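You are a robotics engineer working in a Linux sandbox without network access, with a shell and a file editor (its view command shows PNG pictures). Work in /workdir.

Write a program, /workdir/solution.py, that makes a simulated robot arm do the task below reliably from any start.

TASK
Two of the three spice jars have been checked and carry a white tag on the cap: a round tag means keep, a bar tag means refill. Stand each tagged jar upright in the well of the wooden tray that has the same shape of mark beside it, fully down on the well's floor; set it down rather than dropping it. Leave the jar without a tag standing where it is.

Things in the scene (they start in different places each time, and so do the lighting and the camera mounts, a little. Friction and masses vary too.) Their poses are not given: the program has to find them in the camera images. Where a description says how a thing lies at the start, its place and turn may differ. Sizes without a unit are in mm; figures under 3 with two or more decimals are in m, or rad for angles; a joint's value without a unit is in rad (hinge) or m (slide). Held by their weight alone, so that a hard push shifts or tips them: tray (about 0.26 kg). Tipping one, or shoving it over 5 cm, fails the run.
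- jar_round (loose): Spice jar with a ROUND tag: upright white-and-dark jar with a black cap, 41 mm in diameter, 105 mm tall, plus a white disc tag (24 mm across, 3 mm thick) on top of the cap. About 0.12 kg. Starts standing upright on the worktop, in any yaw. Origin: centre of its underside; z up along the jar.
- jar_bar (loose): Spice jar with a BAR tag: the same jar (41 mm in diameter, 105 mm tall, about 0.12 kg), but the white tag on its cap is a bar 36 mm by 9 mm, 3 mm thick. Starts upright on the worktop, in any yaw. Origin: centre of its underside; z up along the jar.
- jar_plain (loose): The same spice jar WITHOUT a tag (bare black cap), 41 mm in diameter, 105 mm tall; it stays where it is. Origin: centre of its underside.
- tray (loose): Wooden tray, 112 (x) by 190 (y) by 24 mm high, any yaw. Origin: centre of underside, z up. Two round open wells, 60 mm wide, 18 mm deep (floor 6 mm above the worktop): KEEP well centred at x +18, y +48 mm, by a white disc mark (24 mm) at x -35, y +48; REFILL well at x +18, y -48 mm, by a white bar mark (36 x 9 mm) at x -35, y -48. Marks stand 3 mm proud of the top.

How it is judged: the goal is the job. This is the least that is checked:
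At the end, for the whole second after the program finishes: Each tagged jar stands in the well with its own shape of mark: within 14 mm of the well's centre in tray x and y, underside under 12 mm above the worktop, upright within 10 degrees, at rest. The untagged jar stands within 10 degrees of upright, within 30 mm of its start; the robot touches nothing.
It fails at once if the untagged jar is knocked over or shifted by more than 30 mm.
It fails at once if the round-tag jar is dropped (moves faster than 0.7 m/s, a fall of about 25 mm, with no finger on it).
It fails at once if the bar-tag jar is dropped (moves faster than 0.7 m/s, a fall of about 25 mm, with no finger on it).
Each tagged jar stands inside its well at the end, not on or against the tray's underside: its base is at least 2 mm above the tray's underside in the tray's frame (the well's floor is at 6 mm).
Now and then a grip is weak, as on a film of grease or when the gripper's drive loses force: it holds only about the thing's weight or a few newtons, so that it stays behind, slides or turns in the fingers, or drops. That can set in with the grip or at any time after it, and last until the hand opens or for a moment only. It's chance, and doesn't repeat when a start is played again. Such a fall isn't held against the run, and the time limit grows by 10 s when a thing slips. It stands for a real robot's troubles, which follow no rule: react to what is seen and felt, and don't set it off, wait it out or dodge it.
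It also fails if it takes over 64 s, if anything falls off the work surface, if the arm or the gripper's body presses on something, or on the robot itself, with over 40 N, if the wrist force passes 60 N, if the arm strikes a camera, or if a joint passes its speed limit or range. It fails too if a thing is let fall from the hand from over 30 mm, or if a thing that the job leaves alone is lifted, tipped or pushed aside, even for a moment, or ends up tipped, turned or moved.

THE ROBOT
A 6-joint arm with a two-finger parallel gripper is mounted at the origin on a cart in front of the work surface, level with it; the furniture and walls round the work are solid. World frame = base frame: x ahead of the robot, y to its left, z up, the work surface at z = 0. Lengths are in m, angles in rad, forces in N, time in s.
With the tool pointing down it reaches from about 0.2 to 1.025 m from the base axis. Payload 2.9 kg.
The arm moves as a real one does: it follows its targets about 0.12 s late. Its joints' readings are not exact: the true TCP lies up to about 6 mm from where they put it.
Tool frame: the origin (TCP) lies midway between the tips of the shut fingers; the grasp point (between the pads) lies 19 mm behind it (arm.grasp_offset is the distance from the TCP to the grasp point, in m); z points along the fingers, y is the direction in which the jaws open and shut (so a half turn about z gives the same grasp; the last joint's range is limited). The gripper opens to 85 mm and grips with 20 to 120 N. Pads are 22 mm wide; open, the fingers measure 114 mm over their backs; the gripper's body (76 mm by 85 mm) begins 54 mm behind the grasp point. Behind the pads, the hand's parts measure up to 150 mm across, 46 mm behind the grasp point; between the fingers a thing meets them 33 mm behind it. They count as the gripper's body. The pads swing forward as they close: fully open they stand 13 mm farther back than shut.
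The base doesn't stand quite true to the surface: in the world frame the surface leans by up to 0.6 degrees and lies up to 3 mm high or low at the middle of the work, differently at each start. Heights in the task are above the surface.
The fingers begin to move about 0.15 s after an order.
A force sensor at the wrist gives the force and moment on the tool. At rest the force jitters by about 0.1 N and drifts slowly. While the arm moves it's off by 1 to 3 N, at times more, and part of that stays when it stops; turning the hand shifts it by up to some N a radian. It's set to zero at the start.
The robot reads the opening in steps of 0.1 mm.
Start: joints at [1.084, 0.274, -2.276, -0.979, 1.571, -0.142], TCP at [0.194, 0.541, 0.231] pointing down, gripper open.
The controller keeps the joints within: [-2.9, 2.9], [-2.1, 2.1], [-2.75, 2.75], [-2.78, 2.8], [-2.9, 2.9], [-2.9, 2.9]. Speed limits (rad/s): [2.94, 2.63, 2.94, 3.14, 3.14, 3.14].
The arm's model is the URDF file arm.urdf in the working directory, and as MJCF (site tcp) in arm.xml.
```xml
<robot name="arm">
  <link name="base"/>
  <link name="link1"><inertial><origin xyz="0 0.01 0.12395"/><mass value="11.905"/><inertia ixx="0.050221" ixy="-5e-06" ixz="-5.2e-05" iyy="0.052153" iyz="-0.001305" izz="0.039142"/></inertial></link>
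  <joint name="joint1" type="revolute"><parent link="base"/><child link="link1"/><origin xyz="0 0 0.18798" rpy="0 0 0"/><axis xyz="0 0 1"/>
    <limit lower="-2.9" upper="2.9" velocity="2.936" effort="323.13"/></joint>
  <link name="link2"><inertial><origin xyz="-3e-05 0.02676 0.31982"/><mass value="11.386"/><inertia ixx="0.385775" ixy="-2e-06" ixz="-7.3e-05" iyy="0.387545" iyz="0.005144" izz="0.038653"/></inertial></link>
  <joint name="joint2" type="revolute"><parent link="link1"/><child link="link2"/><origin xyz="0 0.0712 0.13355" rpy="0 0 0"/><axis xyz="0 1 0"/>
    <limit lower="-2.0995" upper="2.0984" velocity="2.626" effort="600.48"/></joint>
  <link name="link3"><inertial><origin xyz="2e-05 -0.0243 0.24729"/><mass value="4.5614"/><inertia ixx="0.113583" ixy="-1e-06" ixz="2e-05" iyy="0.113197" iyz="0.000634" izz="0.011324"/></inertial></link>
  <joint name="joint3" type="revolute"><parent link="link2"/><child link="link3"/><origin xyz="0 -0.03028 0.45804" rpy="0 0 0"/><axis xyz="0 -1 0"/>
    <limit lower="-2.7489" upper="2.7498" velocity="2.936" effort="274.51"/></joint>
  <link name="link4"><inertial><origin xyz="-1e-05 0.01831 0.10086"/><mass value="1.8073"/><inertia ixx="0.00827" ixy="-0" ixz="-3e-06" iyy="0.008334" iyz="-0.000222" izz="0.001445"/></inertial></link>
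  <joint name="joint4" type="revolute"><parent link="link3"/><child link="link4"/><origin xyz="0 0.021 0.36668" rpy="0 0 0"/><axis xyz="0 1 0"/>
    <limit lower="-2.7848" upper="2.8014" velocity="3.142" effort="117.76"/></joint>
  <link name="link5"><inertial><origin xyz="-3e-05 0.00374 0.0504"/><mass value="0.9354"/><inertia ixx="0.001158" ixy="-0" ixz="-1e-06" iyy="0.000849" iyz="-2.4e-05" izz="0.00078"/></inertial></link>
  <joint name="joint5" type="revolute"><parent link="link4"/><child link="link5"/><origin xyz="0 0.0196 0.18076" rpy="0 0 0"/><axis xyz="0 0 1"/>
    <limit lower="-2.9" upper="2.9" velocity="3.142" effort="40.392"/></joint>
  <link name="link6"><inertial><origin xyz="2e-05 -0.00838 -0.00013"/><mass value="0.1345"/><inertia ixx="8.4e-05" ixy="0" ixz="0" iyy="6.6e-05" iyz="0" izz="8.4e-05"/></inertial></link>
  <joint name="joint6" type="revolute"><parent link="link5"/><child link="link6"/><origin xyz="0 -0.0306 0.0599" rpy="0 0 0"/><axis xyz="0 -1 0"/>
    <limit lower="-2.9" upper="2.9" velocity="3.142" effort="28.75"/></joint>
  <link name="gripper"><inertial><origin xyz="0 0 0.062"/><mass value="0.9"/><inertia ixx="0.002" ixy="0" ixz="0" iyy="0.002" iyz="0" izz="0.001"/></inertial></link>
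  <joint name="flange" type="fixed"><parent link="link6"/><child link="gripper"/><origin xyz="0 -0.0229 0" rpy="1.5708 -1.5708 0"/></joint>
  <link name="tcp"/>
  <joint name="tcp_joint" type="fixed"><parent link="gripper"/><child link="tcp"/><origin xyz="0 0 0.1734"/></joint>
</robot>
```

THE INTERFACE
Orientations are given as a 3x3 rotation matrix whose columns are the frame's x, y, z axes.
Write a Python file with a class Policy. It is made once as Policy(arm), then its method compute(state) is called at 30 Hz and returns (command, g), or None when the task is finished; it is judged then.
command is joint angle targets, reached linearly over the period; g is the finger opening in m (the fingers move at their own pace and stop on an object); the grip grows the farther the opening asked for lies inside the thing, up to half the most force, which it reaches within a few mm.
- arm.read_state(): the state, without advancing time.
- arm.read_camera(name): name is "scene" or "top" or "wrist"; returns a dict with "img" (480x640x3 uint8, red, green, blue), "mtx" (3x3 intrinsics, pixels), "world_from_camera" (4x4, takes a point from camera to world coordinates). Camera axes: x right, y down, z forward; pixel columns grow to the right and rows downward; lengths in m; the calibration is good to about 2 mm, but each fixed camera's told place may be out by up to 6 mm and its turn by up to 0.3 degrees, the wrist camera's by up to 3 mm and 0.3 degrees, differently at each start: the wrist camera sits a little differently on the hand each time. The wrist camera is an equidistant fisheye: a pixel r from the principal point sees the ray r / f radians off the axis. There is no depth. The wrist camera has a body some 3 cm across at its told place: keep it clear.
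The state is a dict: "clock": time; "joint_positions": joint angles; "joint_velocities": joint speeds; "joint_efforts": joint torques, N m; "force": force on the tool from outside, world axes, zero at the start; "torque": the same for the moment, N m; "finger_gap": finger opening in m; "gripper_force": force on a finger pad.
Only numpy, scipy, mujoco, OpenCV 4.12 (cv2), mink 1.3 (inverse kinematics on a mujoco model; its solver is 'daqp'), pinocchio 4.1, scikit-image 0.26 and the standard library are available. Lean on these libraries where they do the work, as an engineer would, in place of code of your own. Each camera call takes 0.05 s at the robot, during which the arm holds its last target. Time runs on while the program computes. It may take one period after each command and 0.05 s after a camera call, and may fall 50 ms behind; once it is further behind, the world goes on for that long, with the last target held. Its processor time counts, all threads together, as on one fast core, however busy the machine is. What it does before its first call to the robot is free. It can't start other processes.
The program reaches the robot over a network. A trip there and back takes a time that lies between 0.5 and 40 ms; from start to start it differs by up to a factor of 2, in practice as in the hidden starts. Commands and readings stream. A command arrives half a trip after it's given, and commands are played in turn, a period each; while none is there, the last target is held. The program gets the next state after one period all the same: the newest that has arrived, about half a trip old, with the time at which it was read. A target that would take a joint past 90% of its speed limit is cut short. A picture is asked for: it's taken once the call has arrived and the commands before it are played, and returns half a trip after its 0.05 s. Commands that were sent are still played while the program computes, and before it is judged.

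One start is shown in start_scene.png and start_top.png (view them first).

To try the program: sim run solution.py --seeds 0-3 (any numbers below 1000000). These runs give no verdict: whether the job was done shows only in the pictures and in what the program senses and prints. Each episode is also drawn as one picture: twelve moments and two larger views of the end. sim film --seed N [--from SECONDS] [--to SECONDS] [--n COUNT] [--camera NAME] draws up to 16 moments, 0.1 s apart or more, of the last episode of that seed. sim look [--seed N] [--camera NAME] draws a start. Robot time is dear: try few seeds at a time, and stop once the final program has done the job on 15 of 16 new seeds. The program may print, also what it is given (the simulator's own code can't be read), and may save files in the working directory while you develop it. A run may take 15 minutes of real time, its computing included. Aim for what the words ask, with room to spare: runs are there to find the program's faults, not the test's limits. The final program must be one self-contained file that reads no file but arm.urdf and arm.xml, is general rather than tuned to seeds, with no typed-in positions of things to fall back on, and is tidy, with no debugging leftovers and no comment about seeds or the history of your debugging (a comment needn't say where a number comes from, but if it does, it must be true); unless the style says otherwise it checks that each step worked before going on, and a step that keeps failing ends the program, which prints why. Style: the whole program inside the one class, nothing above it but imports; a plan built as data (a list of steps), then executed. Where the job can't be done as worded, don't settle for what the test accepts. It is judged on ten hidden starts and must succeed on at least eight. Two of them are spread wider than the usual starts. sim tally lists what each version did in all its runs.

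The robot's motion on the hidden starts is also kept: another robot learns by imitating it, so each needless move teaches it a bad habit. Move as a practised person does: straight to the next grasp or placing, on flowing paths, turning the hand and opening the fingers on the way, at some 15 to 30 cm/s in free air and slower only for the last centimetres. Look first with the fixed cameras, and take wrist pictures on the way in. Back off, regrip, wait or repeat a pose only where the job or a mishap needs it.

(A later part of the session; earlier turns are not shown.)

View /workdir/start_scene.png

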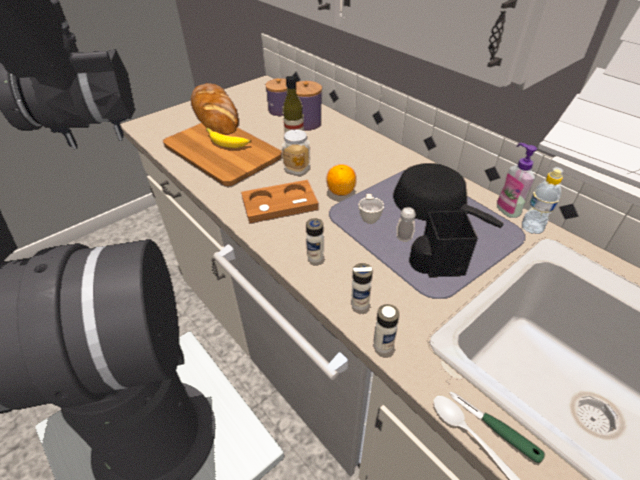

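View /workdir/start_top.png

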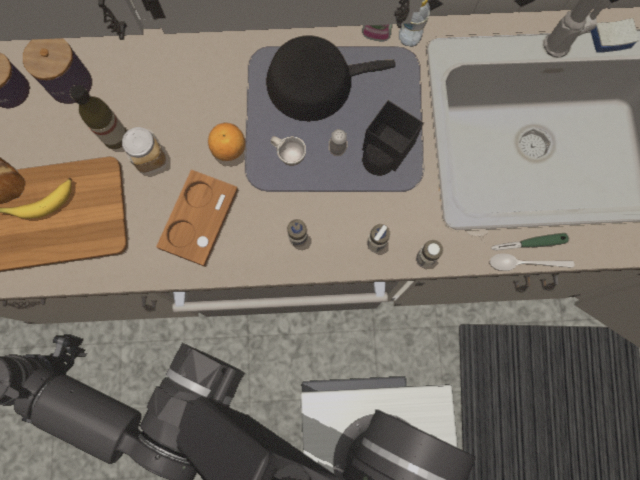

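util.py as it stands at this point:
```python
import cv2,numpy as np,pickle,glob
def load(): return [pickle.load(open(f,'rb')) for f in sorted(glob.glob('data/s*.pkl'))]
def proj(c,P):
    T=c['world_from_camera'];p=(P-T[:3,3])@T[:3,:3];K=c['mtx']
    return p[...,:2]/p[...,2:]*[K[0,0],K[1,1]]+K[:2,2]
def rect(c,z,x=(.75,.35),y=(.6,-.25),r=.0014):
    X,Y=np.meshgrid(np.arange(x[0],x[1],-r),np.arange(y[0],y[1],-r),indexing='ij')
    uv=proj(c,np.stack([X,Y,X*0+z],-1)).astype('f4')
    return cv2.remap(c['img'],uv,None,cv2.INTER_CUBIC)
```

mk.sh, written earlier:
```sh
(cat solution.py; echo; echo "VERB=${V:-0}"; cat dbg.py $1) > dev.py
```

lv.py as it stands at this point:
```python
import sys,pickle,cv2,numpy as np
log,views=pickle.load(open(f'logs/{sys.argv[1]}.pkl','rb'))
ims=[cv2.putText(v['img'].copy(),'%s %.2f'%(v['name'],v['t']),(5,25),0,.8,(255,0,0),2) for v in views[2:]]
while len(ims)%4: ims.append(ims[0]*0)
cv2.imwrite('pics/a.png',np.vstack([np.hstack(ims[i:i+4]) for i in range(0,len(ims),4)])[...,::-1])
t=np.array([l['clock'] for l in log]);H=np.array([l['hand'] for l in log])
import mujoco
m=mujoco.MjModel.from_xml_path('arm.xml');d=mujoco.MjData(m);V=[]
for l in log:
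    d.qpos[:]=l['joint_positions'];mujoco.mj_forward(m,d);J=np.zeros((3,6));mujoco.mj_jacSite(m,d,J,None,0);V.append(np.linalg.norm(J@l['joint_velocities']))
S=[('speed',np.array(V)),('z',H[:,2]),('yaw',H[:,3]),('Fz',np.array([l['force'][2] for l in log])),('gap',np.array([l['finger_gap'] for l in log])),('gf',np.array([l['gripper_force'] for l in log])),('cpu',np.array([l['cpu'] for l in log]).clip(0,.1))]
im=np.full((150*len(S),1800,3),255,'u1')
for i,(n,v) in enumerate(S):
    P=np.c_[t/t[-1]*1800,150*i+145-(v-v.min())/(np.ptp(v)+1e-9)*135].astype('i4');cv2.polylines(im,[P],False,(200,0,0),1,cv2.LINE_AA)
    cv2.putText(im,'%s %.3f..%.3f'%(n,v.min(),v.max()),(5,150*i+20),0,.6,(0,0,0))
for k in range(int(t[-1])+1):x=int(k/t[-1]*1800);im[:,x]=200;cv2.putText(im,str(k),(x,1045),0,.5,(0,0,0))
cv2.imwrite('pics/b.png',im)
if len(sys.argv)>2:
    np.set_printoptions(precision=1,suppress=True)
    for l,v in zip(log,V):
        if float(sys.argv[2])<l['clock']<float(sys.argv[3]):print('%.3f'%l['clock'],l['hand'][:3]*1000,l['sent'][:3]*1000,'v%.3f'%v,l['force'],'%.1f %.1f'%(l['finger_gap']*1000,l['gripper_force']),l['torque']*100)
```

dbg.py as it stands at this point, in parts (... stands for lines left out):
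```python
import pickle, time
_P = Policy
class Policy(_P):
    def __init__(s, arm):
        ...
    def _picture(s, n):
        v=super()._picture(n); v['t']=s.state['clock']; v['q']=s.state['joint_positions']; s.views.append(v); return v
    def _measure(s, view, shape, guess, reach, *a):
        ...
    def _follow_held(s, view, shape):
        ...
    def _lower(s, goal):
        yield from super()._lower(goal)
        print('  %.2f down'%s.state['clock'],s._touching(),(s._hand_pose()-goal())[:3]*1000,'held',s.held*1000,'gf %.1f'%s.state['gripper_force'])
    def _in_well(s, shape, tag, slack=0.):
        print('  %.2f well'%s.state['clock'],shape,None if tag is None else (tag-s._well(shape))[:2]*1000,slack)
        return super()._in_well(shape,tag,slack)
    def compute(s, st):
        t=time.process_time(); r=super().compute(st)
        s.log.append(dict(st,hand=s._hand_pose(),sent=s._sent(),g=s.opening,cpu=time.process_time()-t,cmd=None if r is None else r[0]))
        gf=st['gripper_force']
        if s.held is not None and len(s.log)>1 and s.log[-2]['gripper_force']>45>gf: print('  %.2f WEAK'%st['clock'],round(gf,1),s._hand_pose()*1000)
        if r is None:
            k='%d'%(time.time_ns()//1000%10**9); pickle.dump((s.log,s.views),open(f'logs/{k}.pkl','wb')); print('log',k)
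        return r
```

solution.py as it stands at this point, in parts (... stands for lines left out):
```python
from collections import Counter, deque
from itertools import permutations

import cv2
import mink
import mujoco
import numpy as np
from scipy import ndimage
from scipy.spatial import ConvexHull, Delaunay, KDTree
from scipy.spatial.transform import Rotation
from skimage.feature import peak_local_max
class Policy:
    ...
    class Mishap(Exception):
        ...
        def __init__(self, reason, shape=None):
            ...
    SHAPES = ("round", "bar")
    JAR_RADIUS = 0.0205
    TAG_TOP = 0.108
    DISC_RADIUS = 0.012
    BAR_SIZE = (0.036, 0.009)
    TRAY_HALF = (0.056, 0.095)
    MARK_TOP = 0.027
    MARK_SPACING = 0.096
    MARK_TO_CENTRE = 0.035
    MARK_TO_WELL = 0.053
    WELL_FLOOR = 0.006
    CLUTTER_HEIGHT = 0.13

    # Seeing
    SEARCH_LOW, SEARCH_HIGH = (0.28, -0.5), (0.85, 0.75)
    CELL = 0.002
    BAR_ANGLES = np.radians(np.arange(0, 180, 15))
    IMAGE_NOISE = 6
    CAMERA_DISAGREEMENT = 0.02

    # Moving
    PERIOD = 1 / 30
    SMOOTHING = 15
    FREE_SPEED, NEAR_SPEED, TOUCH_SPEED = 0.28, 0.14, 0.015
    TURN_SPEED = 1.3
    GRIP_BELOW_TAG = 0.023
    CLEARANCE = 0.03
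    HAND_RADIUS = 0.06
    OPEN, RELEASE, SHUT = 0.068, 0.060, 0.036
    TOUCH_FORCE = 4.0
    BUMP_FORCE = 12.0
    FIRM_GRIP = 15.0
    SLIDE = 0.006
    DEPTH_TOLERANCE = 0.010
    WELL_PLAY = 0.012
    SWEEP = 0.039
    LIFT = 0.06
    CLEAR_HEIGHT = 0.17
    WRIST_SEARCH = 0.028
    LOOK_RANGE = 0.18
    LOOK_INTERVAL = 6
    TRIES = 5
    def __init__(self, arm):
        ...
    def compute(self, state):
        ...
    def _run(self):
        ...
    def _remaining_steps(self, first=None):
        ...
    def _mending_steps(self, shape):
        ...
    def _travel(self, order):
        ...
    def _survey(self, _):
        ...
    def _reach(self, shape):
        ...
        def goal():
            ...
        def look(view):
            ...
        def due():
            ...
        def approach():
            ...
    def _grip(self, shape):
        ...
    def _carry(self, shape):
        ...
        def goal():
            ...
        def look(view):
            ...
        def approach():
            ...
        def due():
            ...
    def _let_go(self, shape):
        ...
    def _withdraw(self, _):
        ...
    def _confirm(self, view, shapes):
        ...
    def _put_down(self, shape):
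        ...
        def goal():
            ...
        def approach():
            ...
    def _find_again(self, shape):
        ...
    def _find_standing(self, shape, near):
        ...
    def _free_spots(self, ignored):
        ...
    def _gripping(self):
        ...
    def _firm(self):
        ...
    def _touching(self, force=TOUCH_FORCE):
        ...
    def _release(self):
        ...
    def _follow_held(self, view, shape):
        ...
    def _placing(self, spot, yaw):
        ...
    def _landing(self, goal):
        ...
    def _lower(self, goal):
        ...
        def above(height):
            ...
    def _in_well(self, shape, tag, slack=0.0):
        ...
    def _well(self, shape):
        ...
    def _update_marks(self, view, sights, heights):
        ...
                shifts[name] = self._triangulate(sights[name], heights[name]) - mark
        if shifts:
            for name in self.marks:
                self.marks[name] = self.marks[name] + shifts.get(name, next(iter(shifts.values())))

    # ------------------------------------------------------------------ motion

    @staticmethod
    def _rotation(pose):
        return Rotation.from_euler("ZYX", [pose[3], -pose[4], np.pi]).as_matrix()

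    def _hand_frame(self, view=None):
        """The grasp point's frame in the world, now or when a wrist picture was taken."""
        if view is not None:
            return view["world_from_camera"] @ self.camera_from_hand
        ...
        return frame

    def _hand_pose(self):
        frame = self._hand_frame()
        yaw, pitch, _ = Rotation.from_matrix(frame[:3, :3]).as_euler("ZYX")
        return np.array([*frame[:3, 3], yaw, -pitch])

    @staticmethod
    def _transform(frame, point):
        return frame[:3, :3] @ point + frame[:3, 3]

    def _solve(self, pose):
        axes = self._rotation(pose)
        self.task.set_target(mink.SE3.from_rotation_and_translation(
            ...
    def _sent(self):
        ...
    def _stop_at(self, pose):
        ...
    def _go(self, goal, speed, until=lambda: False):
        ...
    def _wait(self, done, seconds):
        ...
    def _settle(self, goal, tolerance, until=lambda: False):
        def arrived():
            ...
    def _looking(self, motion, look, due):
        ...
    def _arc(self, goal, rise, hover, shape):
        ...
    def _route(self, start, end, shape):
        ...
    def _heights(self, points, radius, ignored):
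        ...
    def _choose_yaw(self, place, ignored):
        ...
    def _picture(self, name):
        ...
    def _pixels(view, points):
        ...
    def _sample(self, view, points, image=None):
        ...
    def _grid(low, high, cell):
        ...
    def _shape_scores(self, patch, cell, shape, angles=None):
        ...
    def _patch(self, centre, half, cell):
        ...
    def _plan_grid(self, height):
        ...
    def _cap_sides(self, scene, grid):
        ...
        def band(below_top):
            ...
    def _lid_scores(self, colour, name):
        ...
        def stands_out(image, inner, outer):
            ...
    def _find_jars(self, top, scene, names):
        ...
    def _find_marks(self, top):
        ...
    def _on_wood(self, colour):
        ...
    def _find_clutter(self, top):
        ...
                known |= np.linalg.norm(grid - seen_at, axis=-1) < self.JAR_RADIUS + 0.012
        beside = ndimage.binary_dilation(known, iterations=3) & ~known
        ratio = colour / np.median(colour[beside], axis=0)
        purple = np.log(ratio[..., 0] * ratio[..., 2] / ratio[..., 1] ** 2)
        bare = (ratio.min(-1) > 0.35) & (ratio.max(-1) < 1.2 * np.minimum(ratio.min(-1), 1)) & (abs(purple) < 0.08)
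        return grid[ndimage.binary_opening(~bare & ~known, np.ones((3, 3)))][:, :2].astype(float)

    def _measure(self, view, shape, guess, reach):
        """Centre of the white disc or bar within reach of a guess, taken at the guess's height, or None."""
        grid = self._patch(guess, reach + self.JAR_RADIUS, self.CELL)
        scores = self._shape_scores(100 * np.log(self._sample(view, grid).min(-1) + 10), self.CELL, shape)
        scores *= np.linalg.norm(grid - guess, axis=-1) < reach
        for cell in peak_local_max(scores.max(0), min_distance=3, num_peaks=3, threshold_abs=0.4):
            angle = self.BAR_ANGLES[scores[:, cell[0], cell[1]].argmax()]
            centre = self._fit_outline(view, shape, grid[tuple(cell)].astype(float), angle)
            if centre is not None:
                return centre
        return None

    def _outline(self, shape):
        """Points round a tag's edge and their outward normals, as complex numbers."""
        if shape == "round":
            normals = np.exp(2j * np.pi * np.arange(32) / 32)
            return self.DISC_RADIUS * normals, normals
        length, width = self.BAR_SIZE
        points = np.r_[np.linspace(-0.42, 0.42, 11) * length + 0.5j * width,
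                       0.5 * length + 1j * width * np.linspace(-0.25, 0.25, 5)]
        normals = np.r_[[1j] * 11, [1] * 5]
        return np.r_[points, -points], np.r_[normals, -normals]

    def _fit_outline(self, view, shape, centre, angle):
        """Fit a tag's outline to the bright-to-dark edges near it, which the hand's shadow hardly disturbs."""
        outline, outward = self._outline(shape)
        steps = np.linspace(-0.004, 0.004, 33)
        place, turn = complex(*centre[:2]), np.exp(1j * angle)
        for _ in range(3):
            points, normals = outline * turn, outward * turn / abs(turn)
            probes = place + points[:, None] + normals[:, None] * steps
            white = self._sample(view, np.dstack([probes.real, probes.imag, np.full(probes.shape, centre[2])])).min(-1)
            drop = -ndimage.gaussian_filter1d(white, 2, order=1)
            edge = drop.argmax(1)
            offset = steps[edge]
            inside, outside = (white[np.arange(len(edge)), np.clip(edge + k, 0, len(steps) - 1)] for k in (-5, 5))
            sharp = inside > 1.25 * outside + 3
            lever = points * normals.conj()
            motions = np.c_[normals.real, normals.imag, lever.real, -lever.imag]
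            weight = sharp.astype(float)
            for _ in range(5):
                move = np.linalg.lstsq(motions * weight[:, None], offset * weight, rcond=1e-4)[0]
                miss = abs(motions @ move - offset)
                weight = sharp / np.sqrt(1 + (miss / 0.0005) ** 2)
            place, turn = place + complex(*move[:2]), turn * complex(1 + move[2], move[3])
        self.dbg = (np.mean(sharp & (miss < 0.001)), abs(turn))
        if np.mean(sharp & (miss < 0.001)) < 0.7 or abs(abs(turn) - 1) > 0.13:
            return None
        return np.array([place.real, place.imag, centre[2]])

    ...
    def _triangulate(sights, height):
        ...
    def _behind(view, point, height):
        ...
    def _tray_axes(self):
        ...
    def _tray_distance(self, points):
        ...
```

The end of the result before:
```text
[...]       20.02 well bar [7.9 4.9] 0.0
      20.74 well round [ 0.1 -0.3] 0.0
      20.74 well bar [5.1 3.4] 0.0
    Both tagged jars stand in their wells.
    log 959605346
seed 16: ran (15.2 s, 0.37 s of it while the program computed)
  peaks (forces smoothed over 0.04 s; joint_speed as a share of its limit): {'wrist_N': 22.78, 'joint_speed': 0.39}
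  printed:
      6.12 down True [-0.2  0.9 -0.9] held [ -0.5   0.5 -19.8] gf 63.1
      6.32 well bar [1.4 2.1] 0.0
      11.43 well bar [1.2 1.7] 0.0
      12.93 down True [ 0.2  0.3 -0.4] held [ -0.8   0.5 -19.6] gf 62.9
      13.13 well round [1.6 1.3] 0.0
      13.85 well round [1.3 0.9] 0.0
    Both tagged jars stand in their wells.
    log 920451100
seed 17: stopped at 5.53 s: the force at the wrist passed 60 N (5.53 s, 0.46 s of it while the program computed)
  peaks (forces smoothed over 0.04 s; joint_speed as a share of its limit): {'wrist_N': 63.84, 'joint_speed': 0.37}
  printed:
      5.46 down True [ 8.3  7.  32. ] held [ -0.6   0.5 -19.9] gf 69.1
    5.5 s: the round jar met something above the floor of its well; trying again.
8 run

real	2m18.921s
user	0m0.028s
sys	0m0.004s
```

```bash
cd /workdir; sim film --seed 17 --from 4.0 --to 5.5 --n 12 --camera wrist; sim film --seed 11 --from 9.8 --to 11.3 --n 12 --camera wrist; python lv.py 959605346; cp pics/a.png pics/c.png;  cp pics/b.png pics/d.png; python lv.py 909011979
```

View /workdir/pics/c.png

```text
picture: /workdir/pics/part_0_17.png
picture: /workdir/pics/part_1_11.png
```

```text
read_image /workdir/pics/c.png failed: ret.returncode=1, ret.stderr=b'convert: the picture is 2560x4800 pixels; each side may be at most 4096\n'
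```

```bash
cd /workdir; python - <<'E'
s=open('lv.py').read()
s=s.replace("for v in views[2:]]","for v in views[3:]]\nims=[cv2.resize(i,(400,300),interpolation=cv2.INTER_AREA) for i in ims]").replace("%4","%6").replace("i+4]","i+6]").replace("len(ims),4)","len(ims),6)")
open('lv.py','w').write(s)
E
python lv.py 959605346
```

View /workdir/pics/a.png

View /workdir/pics/part_0_17.png

View /workdir/pics/part_1_11.png

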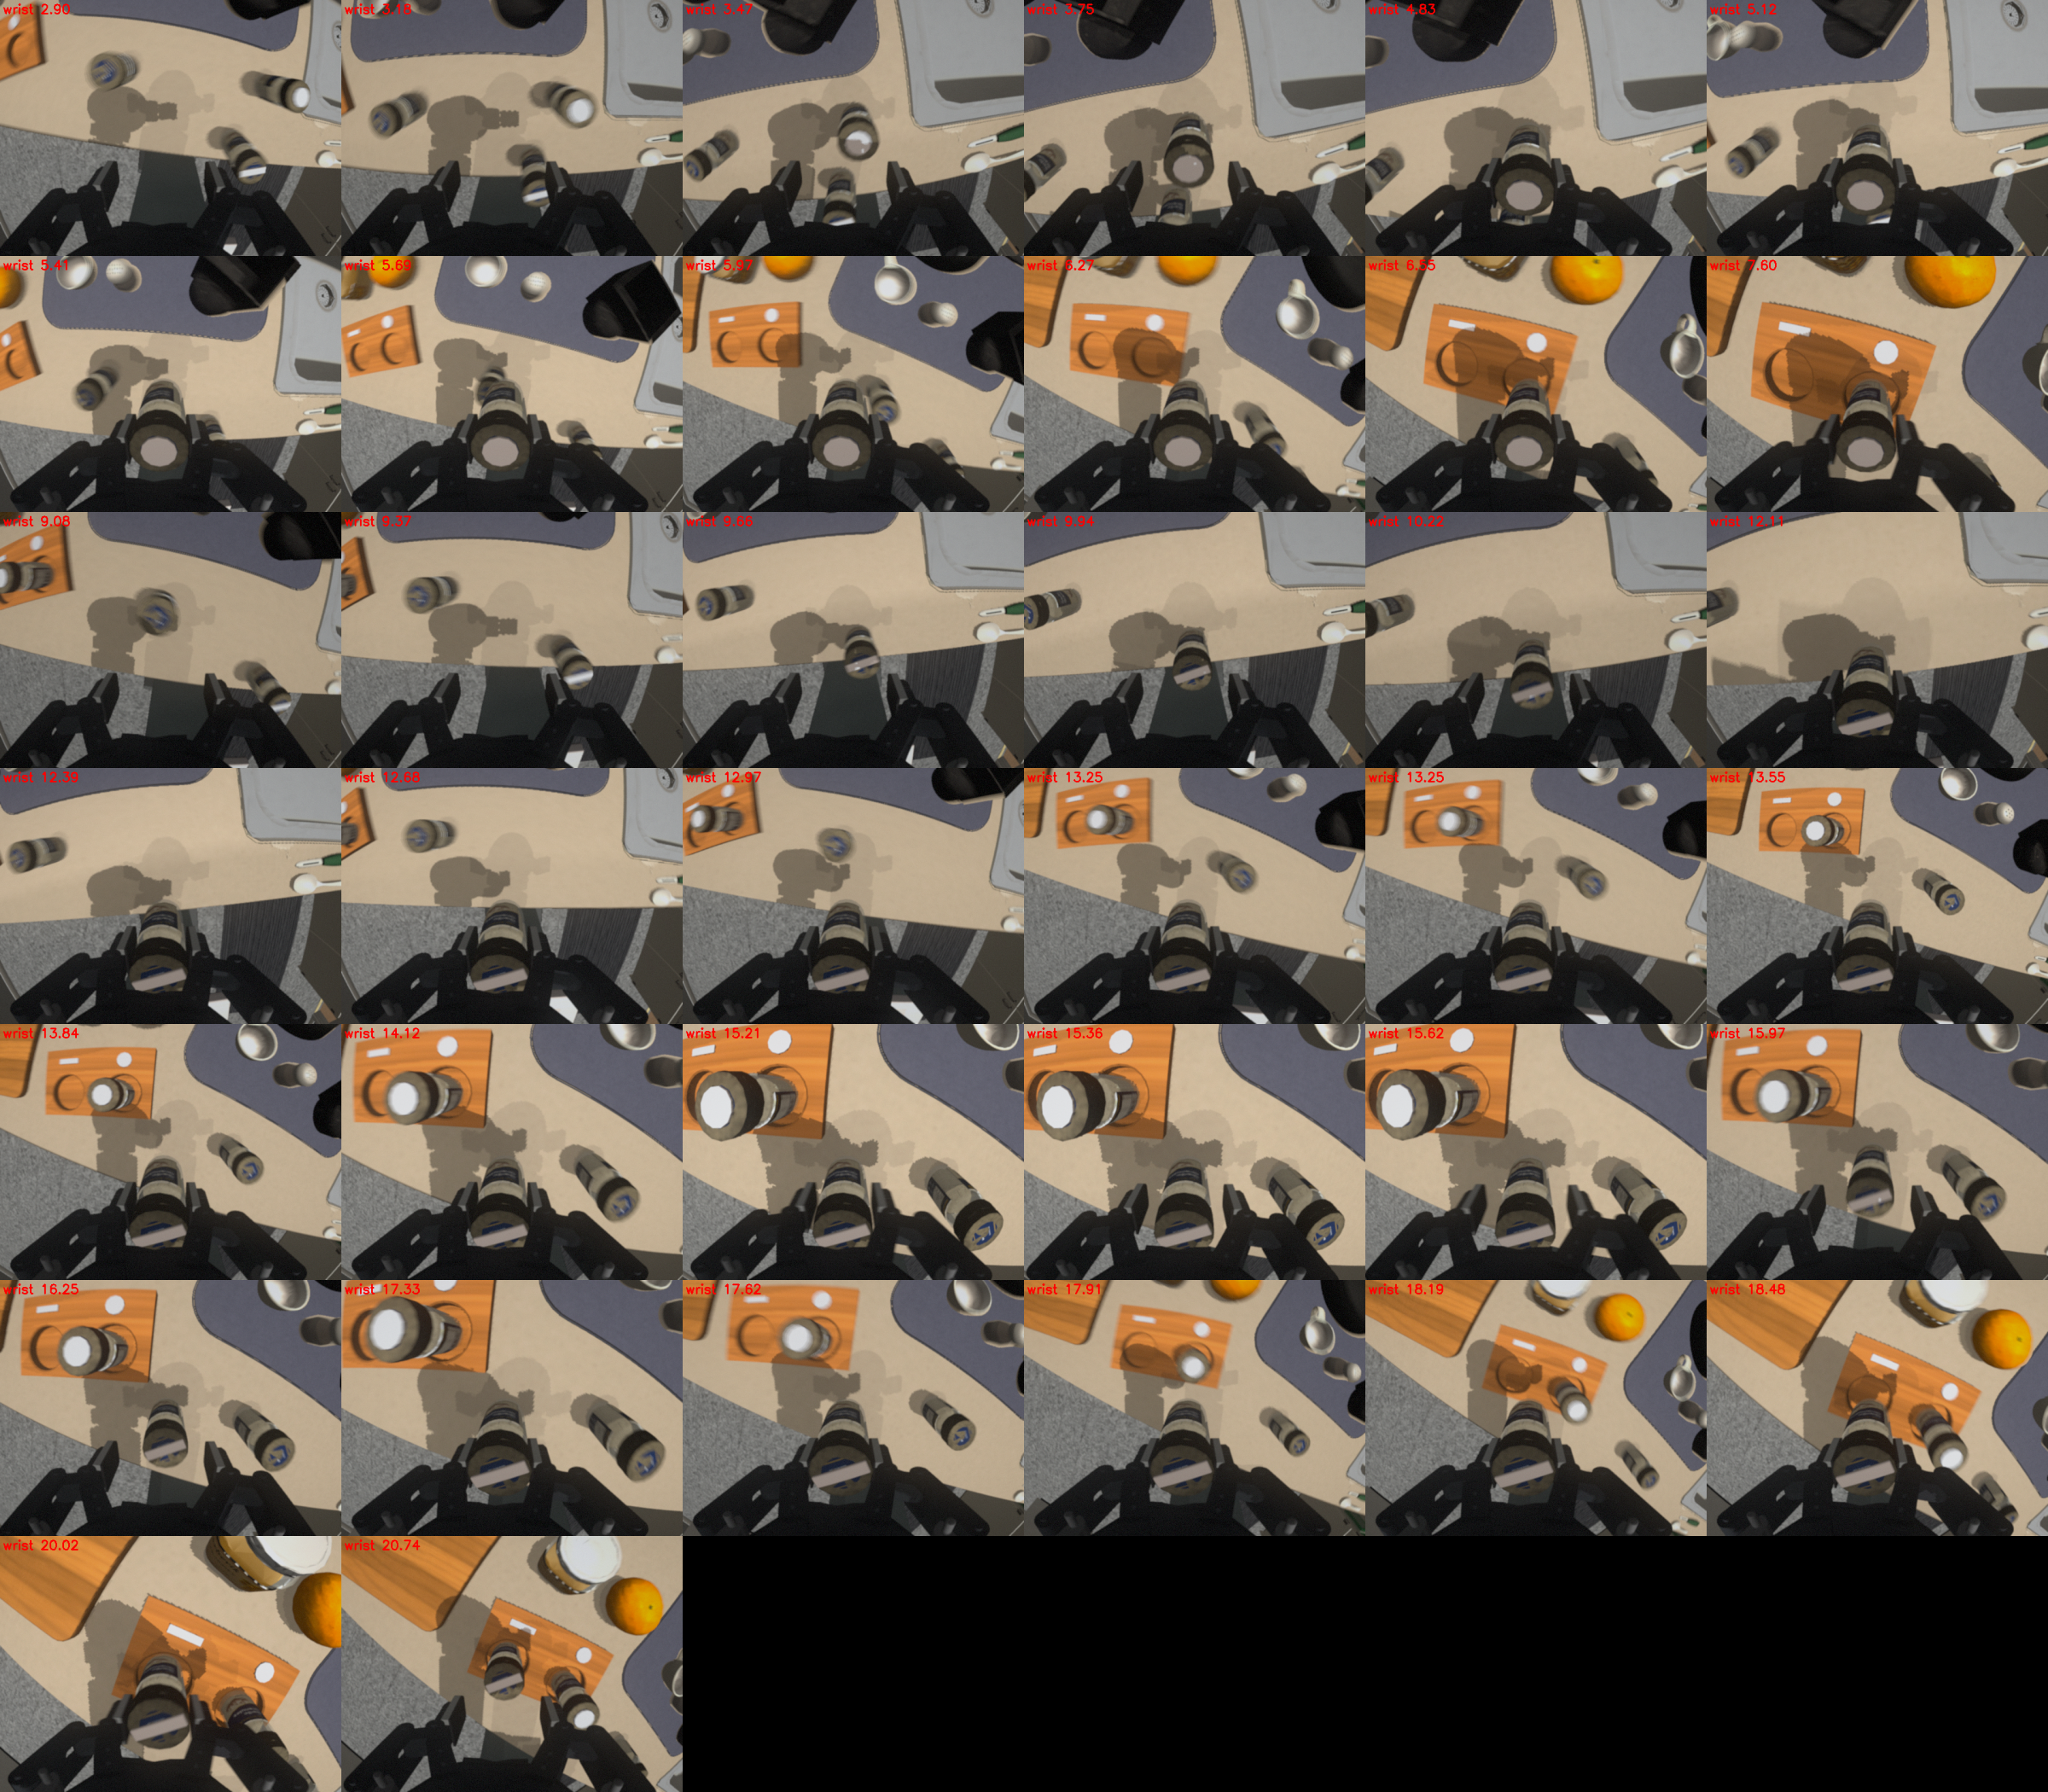

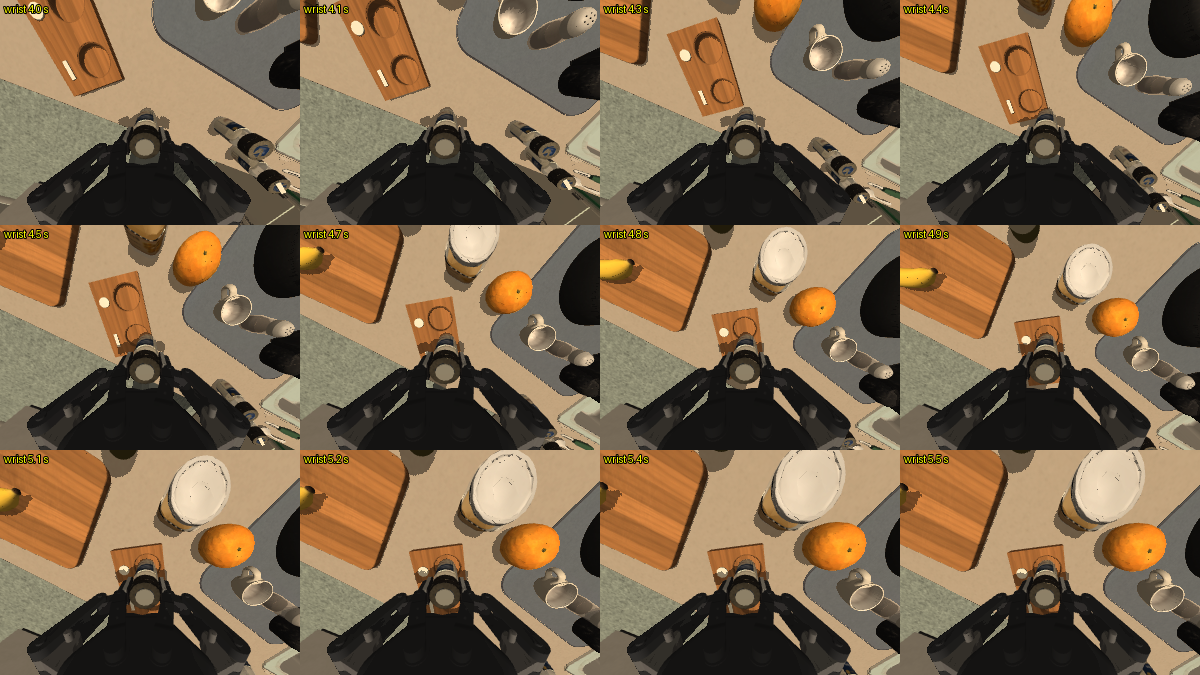

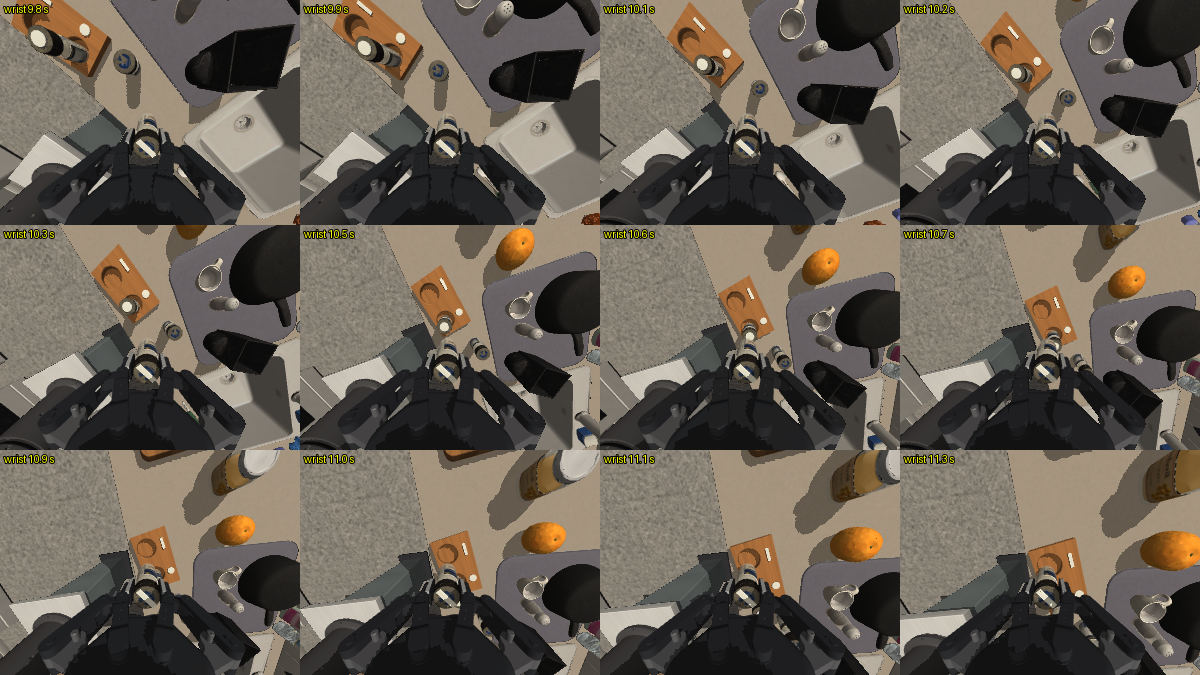

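```bash
cd /workdir; python - <<'E'
s=open('dbg.py').read()
s=s.replace("s.log=[];","s.k='%d'%(time.time_ns()//1000%10**9); s.f=open(f'logs/{s.k}.pk','wb'); print('log',s.k); s.log=[];")
s=s.replace("s.views.append(v);","pickle.dump(v,s.f); s.f.flush();")
s=s[:s.index("        if r is None:\n")]+"        pickle.dump(s.log[-1],s.f); s.f.flush()\n        return r\n"
s=s.replace("    def _in_well","""    def _update_marks(s,*a):
        super()._update_marks(*a)
        if VERB: print('     marks',s.marks['round']*1000,s.marks['bar']*1000)
    def _in_well""")
open('dbg.py','w').write(s)
open('util.py','a').write('''
def rd(k):
    import os
    if os.path.exists(f'logs/{k}.pkl'): return pickle.load(open(f'logs/{k}.pkl','rb'))
    f=open(f'logs/{k}.pk','rb');L=[]
    while True:
        try:L.append(pickle.load(f))
        except Exception:break
    return [l for l in L if 'img' not in l],[l for l in L if 'img' in l]
''')
s=open('lv.py').read().replace("log,views=pickle.load(open(f'logs/{sys.argv[1]}.pkl','rb'))","from util import rd\nlog,views=rd(sys.argv[1])")
open('lv.py','w').write(s)
from util import *
log,V=rd(959605346);print(np.array([l['joint_positions'] for l in log]).min(0))
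E
V=1 sh mk.sh; sim run dev.py --seeds 11,17 | grep -v drawn
```

```text
[-0.33600926  0.18138214 -2.74914647 -2.06858568  1.56836852 -0.20185508]
seed 11: stopped at 11.02 s: the force at the wrist passed 60 N (11.02 s, 0.31 s of it while the program computed)
  peaks (forces smoothed over 0.04 s; joint_speed as a share of its limit): {'wrist_N': 61.39, 'joint_speed': 0.48}
  printed:
    log 43645217
      2.36 meas round [456.  26. 108.] None 0.34 0.77
      2.64 meas round [456.  26. 108.] [ 5.4 -3.5  0. ] 0.72 1.02
      2.93 meas round [461.4  22.5 108. ] [ 0.6  0.3 -0. ] 1.00 0.99
      3.22 meas round [461.8  22.5 107.6] [ 0.3  1.9 -0. ] 1.00 0.95
      4.40 meas round [460.5  24.4 125.2] [ 3.7 -0.7 -0. ] 1.00 0.94
      4.40 hold 0 [  0.9   2.1 -19.4] [0.  3.3 2.1] gf 60.4
      4.68 meas round [462.5  39.2 199.3] [-0.  0. -0.] 1.00 0.96
      4.68 meas round [500. 216.  27.] [ 3.9 -6.1  0. ] 0.84 1.02
      4.68 meas bar [481.7 310.2  27. ] None 0.84 1.02
         marks [503.9 209.9  27. ] [485.6 304.1  27. ]
      4.97 meas round [461.3  93.  240.3] [0.1 0.  0. ] 1.00 0.95
      4.97 meas round [503.9 209.9  27. ] [-0.2  1.9 -0. ] 0.81 1.05
      4.97 meas bar [485.6 304.1  27. ] None 0.75 1.45
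         marks [503.8 211.9  23. ] [485.5 306.1  23. ]
      5.25 meas round [456.6 162.6 195.6] [-0.  0.  0.] 1.00 0.96
      5.25 meas round [503.8 211.9  23. ] None 0.59 1.06
      5.25 meas bar [485.5 306.1  23. ] [ 1.6 -0.9  0. ] 1.00 1.04
         marks [505.4 210.   27. ] [487.  304.3  27. ]
      5.53 meas round [452.4 199.8 142.1] [ 0.1 -0.   0. ] 1.00 0.95
      5.53 meas round [505.4 210.   27. ] [-0.7  3.   0. ] 1.00 0.96
      5.53 meas bar [487.  304.3  27. ] [ 1.  -0.3  0. ] 1.00 0.96
         marks [504.6 212.   23.4] [487.7 303.7  29. ]
      6.28 down True [ 1.1 -1.7 -1.8] held [  0.9   2.2 -19.3] gf 63.8
      6.48 meas round [452.4 202.4 113.2] [ 2.6 -0.   0. ] 1.00 0.94
      6.48 well round [ 2.6 -0. ] 0.0
      7.44 meas bar [466. -52. 108.] None 0.44 0.86
      7.72 meas bar [466. -52. 108.] [27.3 15.6  0. ] 0.75 0.89
      8.01 meas bar [493.3 -36.4 108. ] [-21.1 -18.1  -0. ] 1.00 1.00
      8.29 meas bar [479.9 -49.1 107.7] [-6.5 -4.   0. ] 1.00 0.97
      9.28 meas bar [478.  -47.1 132.9] [ 1.4 -7.4 -0. ] 0.78 1.07
      9.28 hold 0 [ -1.1   5.4 -28. ] [ 0.   6.4 -4.8] gf 62.1
      9.56 meas bar [478.  -21.8 205.5] [-0.1  0.4 -0. ] 0.81 1.00
      9.84 meas bar [467.4  48.4 245.2] None 0.91 0.86
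      9.84 meas bar [467.4  48.4 231.2] [-7.7 -6.4  0. ] 0.88 0.98
      9.84 hold 0 [ -1.1   2.9 -25.5] [ 0.  -2.2  2.2] gf 62.1
      10.12 meas bar [454.1 132.8 251.9] [ 1.3 -3.   0. ] 0.78 1.04
      10.12 hold 0 [ -1.1   5.4 -28.1] [ 0.   2.5 -2.5] gf 62.1
      10.12 meas round [504.6 212.   23.4] None 0.56 1.10
      10.12 meas bar [487.7 303.7  29. ] [-0.8  0.8 -0. ] 0.97 1.12
         marks [503.8 212.8  23.4] [486.9 304.5  29. ]
      10.12 meas round [452.4 202.4 113.2] None 0.56 1.05
      10.12 well round None 0.0
      10.41 meas bar [447.  214.2 257.9] [ 0. -0.  0.] 0.78 1.01
      10.41 meas round [503.8 212.8  23.4] None 0.59 1.08
      10.41 meas bar [486.9 304.5  29. ] [ 0.6  2.2 -0. ] 1.00 1.10
         marks [504.2 214.6  19.7] [487.3 306.3  25.3]
      10.41 meas round [452.4 202.4 113.2] None 0.66 1.12
      10.41 well round None 0.0
      10.70 meas bar [441.  273.5 221.8] [ 0.2 -0.2  0. ] 0.75 1.03
      10.70 meas round [504.2 214.6  19.7] [ 2.3 -2.5  0. ] 0.72 1.07
      10.70 meas bar [487.3 306.3  25.3] [ 1.1  0.6 -0. ] 1.00 1.04
         marks [505.8 213.9  23.4] [487.8 306.6  24.9]
      10.70 meas round [452.4 202.4 113.2] None 0.50 0.80
      10.70 well round None 0.0
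seed 17: ran (18.52 s, 0.29 s of it while the program computed)
  peaks (forces smoothed over 0.04 s; joint_speed as a share of its limit): {'wrist_N': 22.5, 'joint_speed': 0.55}
  printed:
    log 43500443
      1.81 meas round [438. 188. 108.] [ 3.1 -6.5  0. ] 1.00 0.99
      2.10 meas round [441.1 181.5 108. ] [-0.3  1.   0. ] 1.00 0.98
      2.38 meas round [440.9 183.4 109.8] [ 0.3  0.3 -0. ] 0.97 0.97
      2.67 meas round [441.1 183.6 109.8] [ 0.5  0.3 -0. ] 1.00 0.98
      3.58 WEAK 30.3 [441.8 183.7  88.1 403.3   2.4]
    3.6 s: the grip on the round jar gave way; trying again.
      3.62 meas round [440.1 183.8 108.8] [ 0.5 -1.  -0. ] 1.00 1.00
      5.13 down False [-0.2 -0.  -8.3] held [ -0.6   0.5 -20.8] gf 6.3
      5.33 meas round [441.4 184.4 109.6] [-0.8 -1.4  0. ] 1.00 0.99
      5.48 meas round [441.4 184.4 109.6] [-0.8 -1.4  0. ] 1.00 0.99
      5.48 well round [-128.9 -211.6] 0.0
      5.74 meas round [440.6 183.  109.6] [-0. -0.  0.] 0.97 0.99
      6.06 meas round [440.5 183.  109.6] [-0.1 -0.2 -0. ] 1.00 0.99
      6.34 meas round [439.9 182.8 108.8] [-0.  -0.1  0. ] 1.00 0.99
      7.39 meas round [436.5 180.9 120.9] [0.  0.6 0. ] 1.00 1.01
      7.67 meas round [458.8 213.4 166.8] [ 0.1  0.  -0. ] 1.00 1.00
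      7.96 meas round [504.7 285.8 168.6] [-0.  0. -0.] 1.00 1.00
      7.96 meas round [534. 434.  27.] [ 2.9 -5.4  0. ] 1.00 0.99
      7.96 meas bar [462.7 369.8  27. ] [ 3. -6.  0.] 1.00 1.02
         marks [536.9 428.6  27. ] [465.7 363.7  27. ]
      8.25 meas round [547.4 352.7 167.2] [0.1 0.  0. ] 1.00 1.01
      8.25 meas round [536.9 428.6  27. ] [-0.1 -0.2  0. ] 1.00 1.00
      8.25 meas bar [465.7 363.7  27. ] None 0.38 1.22
         marks [537.  428.3  27.6] [465.7 363.4  27.6]
      8.53 meas round [572.4 384.5 141.9] [-0. -0. -0.] 1.00 1.01
      8.53 meas round [537.  428.3  27.6] [-0.1  0.1 -0. ] 1.00 0.99
      8.53 meas bar [465.7 363.4  27.6] None 1.00 0.99
         marks [536.9 428.4  27.5] [465.7 363.5  27.5]
      9.15 WEAK 20.1 [573.2 390.1  92.9 605.7   0.7]
      9.45 down True [ 0.2  0.  -4.9] held [ -1.1   0.5 -21.7] gf 58.7
      9.65 meas round [572.6 389.2 114.5] [1.3 0.1 0. ] 1.00 1.00
      9.65 well round [1.3 0.1] 0.0
      11.53 meas bar [434. -84. 108.] [ 3.1 -4.9  0. ] 1.00 1.02
      11.82 meas bar [437.1 -88.9 108. ] [0.4 0.3 0. ] 1.00 1.01
      12.10 meas bar [437.6 -88.5 108.4] [ 0.3 -0.5  0. ] 1.00 1.00
      12.39 meas bar [437.4 -88.9 107.7] [ 0.5 -0.  -0. ] 0.94 0.99
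      13.41 meas bar [434.8 -88.4 124.1] [ 0.5 -0.4 -0. ] 0.97 1.00
      13.69 meas bar [438.  -62.7 202.5] [ 0. -0. -0.] 0.94 1.01
      13.97 meas bar [452.    2.3 245.8] [0. 0. 0.] 0.97 1.01
      14.26 meas bar [463.5  85.1 236.7] [-0. -0.  0.] 0.97 1.01
      14.54 meas bar [476.2 167.1 210.5] [0.1 0.  0. ] 1.00 1.01
      14.54 meas round [536.9 428.4  27.5] [ 0.1 -0.1 -0. ] 1.00 1.00
      14.54 meas bar [465.7 363.5  27.5] [ 0.3  0.1 -0. ] 1.00 1.02
         marks [536.9 428.2  27.5] [466.  363.7  27.5]
      14.54 meas round [572.6 389.2 114.5] [ 1.6 -0.5  0. ] 1.00 0.99
      14.54 well round [ 1.5 -0.3] 0.0
      14.83 meas bar [489.  244.4 187.2] [ 0.1 -1.3 -0. ] 0.91 1.08
      14.83 meas round [536.9 428.2  27.5] [ 0.1 -0.  -0. ] 1.00 1.00
      14.83 meas bar [466.  363.7  27.5] [-0.1 -0.1 -0. ] 1.00 1.02
         marks [537.  428.2  27.5] [466.  363.5  27.7]
      15.12 meas bar [502.4 311.  160. ] [0.  0.1 0. ] 0.94 1.07
      15.12 meas round [537.  428.2  27.5] [-0.2  0.1  0. ] 0.94 0.99
      15.12 meas bar [466.  363.5  27.7] [-0.  0.  0.] 1.00 1.01
         marks [536.9 428.3  27.4] [466.  363.6  27.7]
      15.90 down True [0.5 0.1 0.3] held [ -0.9   1.7 -20.5] gf 62.9
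      16.10 meas bar [501.8 324.4 114.5] None 0.53 0.93
      16.10 well bar None 0.0
    16.1 s: the bar jar is not standing in its well; trying again.
      16.10 meas bar [501.8 324.4 114.5] None 0.53 1.61
      16.30 meas bar [501.8 324.4 114.5] [ 0.9 -0.8 -0. ] 0.78 1.12
      16.45 meas bar [501.8 324.4 114.5] [ 0.9 -0.8 -0. ] 0.78 1.12
      16.45 well bar [ 0.9 -0.8] 0.0
      17.18 meas bar [502.6 323.6 114.5] [-0.8  2.1  0. ] 0.97 1.00
      17.18 well bar [0.1 1.3] 0.0
      17.18 meas round [572.6 389.2 114.5] [ 1.6 -0.3  0. ] 1.00 0.97
      17.18 well round [ 1.5 -0.4] 0.0
    Both tagged jars stand in their wells.
2 run
```

```bash
cd /workdir; cp solution.py v1.py; python - <<'E'
s=open('solution.py').read()
a=s.index("    def _measure");b=s.index("    def _outline")
s=s[:a]+'''    def _measure(self, view, shape, guess, reach, blur=0.0):
        """Centre of the white disc or bar within reach of a guess, taken at the guess's height, or None."""
        grid = self._patch(guess, reach + self.JAR_RADIUS, self.CELL)
        scores = self._shape_scores(100 * np.log(self._sample(view, grid).min(-1) + 10), self.CELL, shape)
        scores *= np.linalg.norm(grid - guess, axis=-1) < reach
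        fits = [(0.0, None)]
        for cell in peak_local_max(scores.max(0), min_distance=2, num_peaks=3, threshold_abs=0.4):
            angle = self.BAR_ANGLES[scores[:, cell[0], cell[1]].argmax()]
            fits.append(self._fit_outline(view, shape, grid[tuple(cell)].astype(float), angle, blur))
            if fits[-1][0] > 0.95:
                break
        support, centre = max(fits, key=lambda fit: fit[0])
        self.dbg = (support, 0)
        return centre if support > 0.8 else None

'''+s[b:]
a=s.index("    def _fit_outline");b=s.index("    @staticmethod\n    def _triangulate")
s=s[:a]+'''    def _fit_outline(self, view, shape, centre, angle, blur):
        """Fit a tag's outline to bright-to-dark edges; gives the share of it that lies on edges, and its centre.

        All edges count alike, however strong, so that a shadow across the tag cannot draw the fit.
        """
        outline, outward = self._outline(shape)
        step = 0.00025
        steps, probe = np.arange(-28, 29) * step, np.arange(len(outline))
        place, turn = complex(*centre[:2]), np.exp(1j * angle)
        for spread in (1.0, 0.3):
            points, normals = outline * turn, outward * turn / abs(turn)
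            probes = place + points[:, None] + normals[:, None] * steps
            white = self._sample(view, np.dstack([probes.real, probes.imag, np.full(probes.shape, centre[2])])).min(-1)
            width = 0.0005 + 0.12 * blur
            drop = -ndimage.gaussian_filter1d(white, width / step, order=1)
            contrast = drop * (width + 0.1 * blur) / step / (ndimage.gaussian_filter1d(white, width / step) + 10)
            edges = (drop == ndimage.maximum_filter1d(drop, 5)) & (contrast > 0.07)
            misses = np.where(edges[:, None, :], steps - steps[:, None], 1.0)
            misses = np.take_along_axis(misses, abs(misses).argmin(-1)[..., None], -1)[..., 0]
            lever = points * normals.conj()
            motions = np.c_[normals.real, normals.imag, lever.real, -lever.imag]
            moves = self.OUTLINE_MOVES * spread
            index = np.clip(np.round(moves @ motions.T / step).astype(int) + len(steps) // 2, 0, len(steps) - 1)
            tolerance = 0.0008 + 0.08 * blur
            best = (np.minimum(abs(misses) / tolerance, 1.5) ** 2)[probe, index].sum(1).argmin()
            miss = misses[probe, index[best]]
            fits = abs(miss) < 1.3 * tolerance
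            move = moves[best] + np.linalg.lstsq(motions * fits[:, None], miss * fits, rcond=1e-4)[0]
            place, turn = place + complex(*move[:2]), turn * complex(1 + move[2], move[3])
        self.sc = abs(turn)
        return fits.mean() * (abs(abs(turn) - 1) < 0.12), np.array([place.real, place.imag, centre[2]])

'''+s[b:]
s=s.replace("    IMAGE_NOISE = 6\n","""    OUTLINE_MOVES = np.array(list(product(*[np.linspace(-0.004, 0.004, 11)] * 2, (-0.06, 0, 0.06), np.linspace(-0.14, 0.14, 5))))
    IMAGE_NOISE = 6
""").replace("import permutations","import permutations, product")
open('solution.py','w').write(s)
E
cat > t4.py <<'E'
from util import *
import sys,time,os
exec(open(sys.argv[1]).read())
class A: grasp_offset=.0187
np.set_printoptions(precision=1,suppress=True,linewidth=200)
new='blur' in open(sys.argv[1]).read().split('def _measure')[1][:80]
IH={'round':[],'bar':[]};W={};bad=[];T=[]
for f in sorted(glob.glob('logs/*')):
    k=os.path.basename(f).split('.')[0];log,V=rd(k)
    if len(V)<5 or V[2]['t']>0:continue
    a=A();it=iter(V);a.read_camera=lambda n:next(it);p=Policy(a);p.measured.update(log[0]['joint_positions']);p.lead=p._hand_pose();next(p._survey(None))
    t=np.array([l['clock'] for l in log]);H=np.array([l['hand'] for l in log]);gap=np.array([l['finger_gap'] for l in log]);gf=np.array([l['gripper_force'] for l in log])
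    grips=np.flatnonzero((gf[1:]>30)&(gap[:-1]>.0405)&(gf[:-1]<30)&(np.r_[[1]*4,gap[:-5]]>.045))
    R={};first={}
    for g in grips:
        for s in p.SHAPES:
            if np.linalg.norm((H[g,:3]-p.jars[s])[:2])<.025: first.setdefault(s,g)
    for v in V[3:]:
        if v['name']!='wrist':continue
        i=min(np.searchsorted(t,v['t']),len(t)-1);sp=np.linalg.norm((H[i]-H[i-1])[:3])/(t[i]-t[i-1]);hand=p._hand_frame(v)
        for s,g in first.items():
            if g<i and (gf[g+2:i+2]>50).all():
                r=p._measure(v,s,p._transform(hand,np.array([0,0,-.021])),.012)
                R.setdefault(('hand',s),[]).append((v,None if r is None else p._transform(np.linalg.inv(hand),r),p.dbg[0]))
        for kind,D in (('jar',p.jars),('mark',p.marks)):
            for s in p.SHAPES:
                if np.linalg.norm((hand[:3,3]-D[s])[:2])>.2 or (kind=='jar' and i>first.get(s,1e9)):continue
                u=p._pixels(v,D[s])
                if not(15<u[0]<625 and 15<u[1]<400):continue
                t0=time.time();r=p._measure(v,s,D[s],.028,*([sp*.025] if new else []));T.append(time.time()-t0)
                R.setdefault((kind,s),[]).append((v,r,p.dbg[0]))
    for (kind,s),L in R.items():
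        ok=[(v,r,c) for v,r,c in L if r is not None]
        if kind=='hand':
            m=np.median([r for v,r,c in ok],0) if ok else 0;E=[np.linalg.norm(r-m) for v,r,c in ok]
        else:
            if len(ok)<3:E=[0]*len(ok)
            else:
                S=[(v['world_from_camera'][:3,3],r) for v,r,c in ok];M=[np.eye(3)-np.outer(r-e,r-e)/((r-e)@(r-e)) for e,r in S];w=np.ones(len(S))
                for _ in range(10):
                    X=np.linalg.solve(sum(m*x for m,x in zip(M,w))+np.diag([0,0,.003]),sum(x*m@e for m,x,(e,r) in zip(M,w,S))+[0,0,.003*S[0][1][2]])
                    E=np.array([np.linalg.norm(m@(X-e)) for m,(e,r) in zip(M,S)]);w=1/(1+(E/.001)**2)
        W.setdefault((kind,s),[]).extend(list(E)+[np.nan]*(len(L)-len(ok)))
        for (v,r,c),e in zip(ok,E):
            if e>.003:print(k,kind,s,'%.2f e %.1f sup %.2f'%(v['t'],e*1000,c))
        for v,r,c in L:
            if r is None:
                g=p._transform(p._hand_frame(v),np.array([0,0,-.021])) if kind=='hand' else (p.jars if kind=='jar' else p.marks)[s]
                bad.append(cv2.putText(p._sample(v,p._patch(g,.04,.0008)).astype('u1')[:100,:100].copy(),'%s%s %.2f'%(kind[0],s[0],c),(0,12),0,.45,(255,0,0)))
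for k,E in W.items():
    E=np.array(E)*1000;print(k,len(E),'miss',np.isnan(E).sum(),'p50/90/max',np.nanpercentile(E,[50,90,100]))
print('ms',np.mean(T)*1000,np.max(T)*1000)
bad+=[bad[0]*0]*19
cv2.imwrite('pics/a.png',np.vstack([np.hstack(bad[i:i+20]) for i in range(0,len(bad)-19,20)])[...,::-1])
E
python t4.py v1.py; python t4.py solution.py
```

View /workdir/pics/a.png

```text
43500443 mark bar 16.10 e 6.7 sup 0.72
43645217 jar bar 7.72 e 24.2 sup 0.75
43645217 hand bar 10.41 e 3.3 sup 0.75
43645217 hand bar 10.70 e 3.4 sup 0.81
535235799 jar round 4.22 e 11.3 sup 1.00
541952959 jar bar 9.39 e 11.7 sup 0.78
959605346 jar bar 3.18 e 8.5 sup 0.72
('jar', 'round') 85 miss 14 p50/90/max [ 0.3  1.4 11.3]
('mark', 'bar') 148 miss 15 p50/90/max [0.3 0.8 6.7]
('mark', 'round') 146 miss 20 p50/90/max [0.3 0.9 2.1]
('jar', 'bar') 99 miss 24 p50/90/max [ 0.4  1.1 24.2]
('hand', 'bar') 49 miss 9 p50/90/max [0.1 0.9 3.4]
('hand', 'round') 42 miss 0 p50/90/max [0.  0.1 0.9]
ms 7.910281544449938 18.965721130371094
43500443 mark bar 8.25 e 6.3 sup 0.81
43645217 mark round 2.36 e 4.7 sup 1.00
43645217 mark round 2.64 e 5.2 sup 1.00
43645217 mark round 7.44 e 5.4 sup 1.00
43645217 jar bar 7.72 e 24.0 sup 0.81
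535235799 jar round 4.22 e 11.3 sup 1.00
541952959 mark bar 11.18 e 24.6 sup 0.84
('jar', 'round') 85 miss 13 p50/90/max [ 0.3  1.4 11.3]
('mark', 'bar') 148 miss 13 p50/90/max [ 0.3  0.9 24.6]
('mark', 'round') 146 miss 11 p50/90/max [0.3 1.5 5.4]
('jar', 'bar') 99 miss 29 p50/90/max [ 0.4  1.  24. ]
('hand', 'bar') 49 miss 7 p50/90/max [0.1 1.2 1.4]
('hand', 'round') 42 miss 1 p50/90/max [0.  0.1 0.2]
ms 9.101705072315168 21.794557571411133
```

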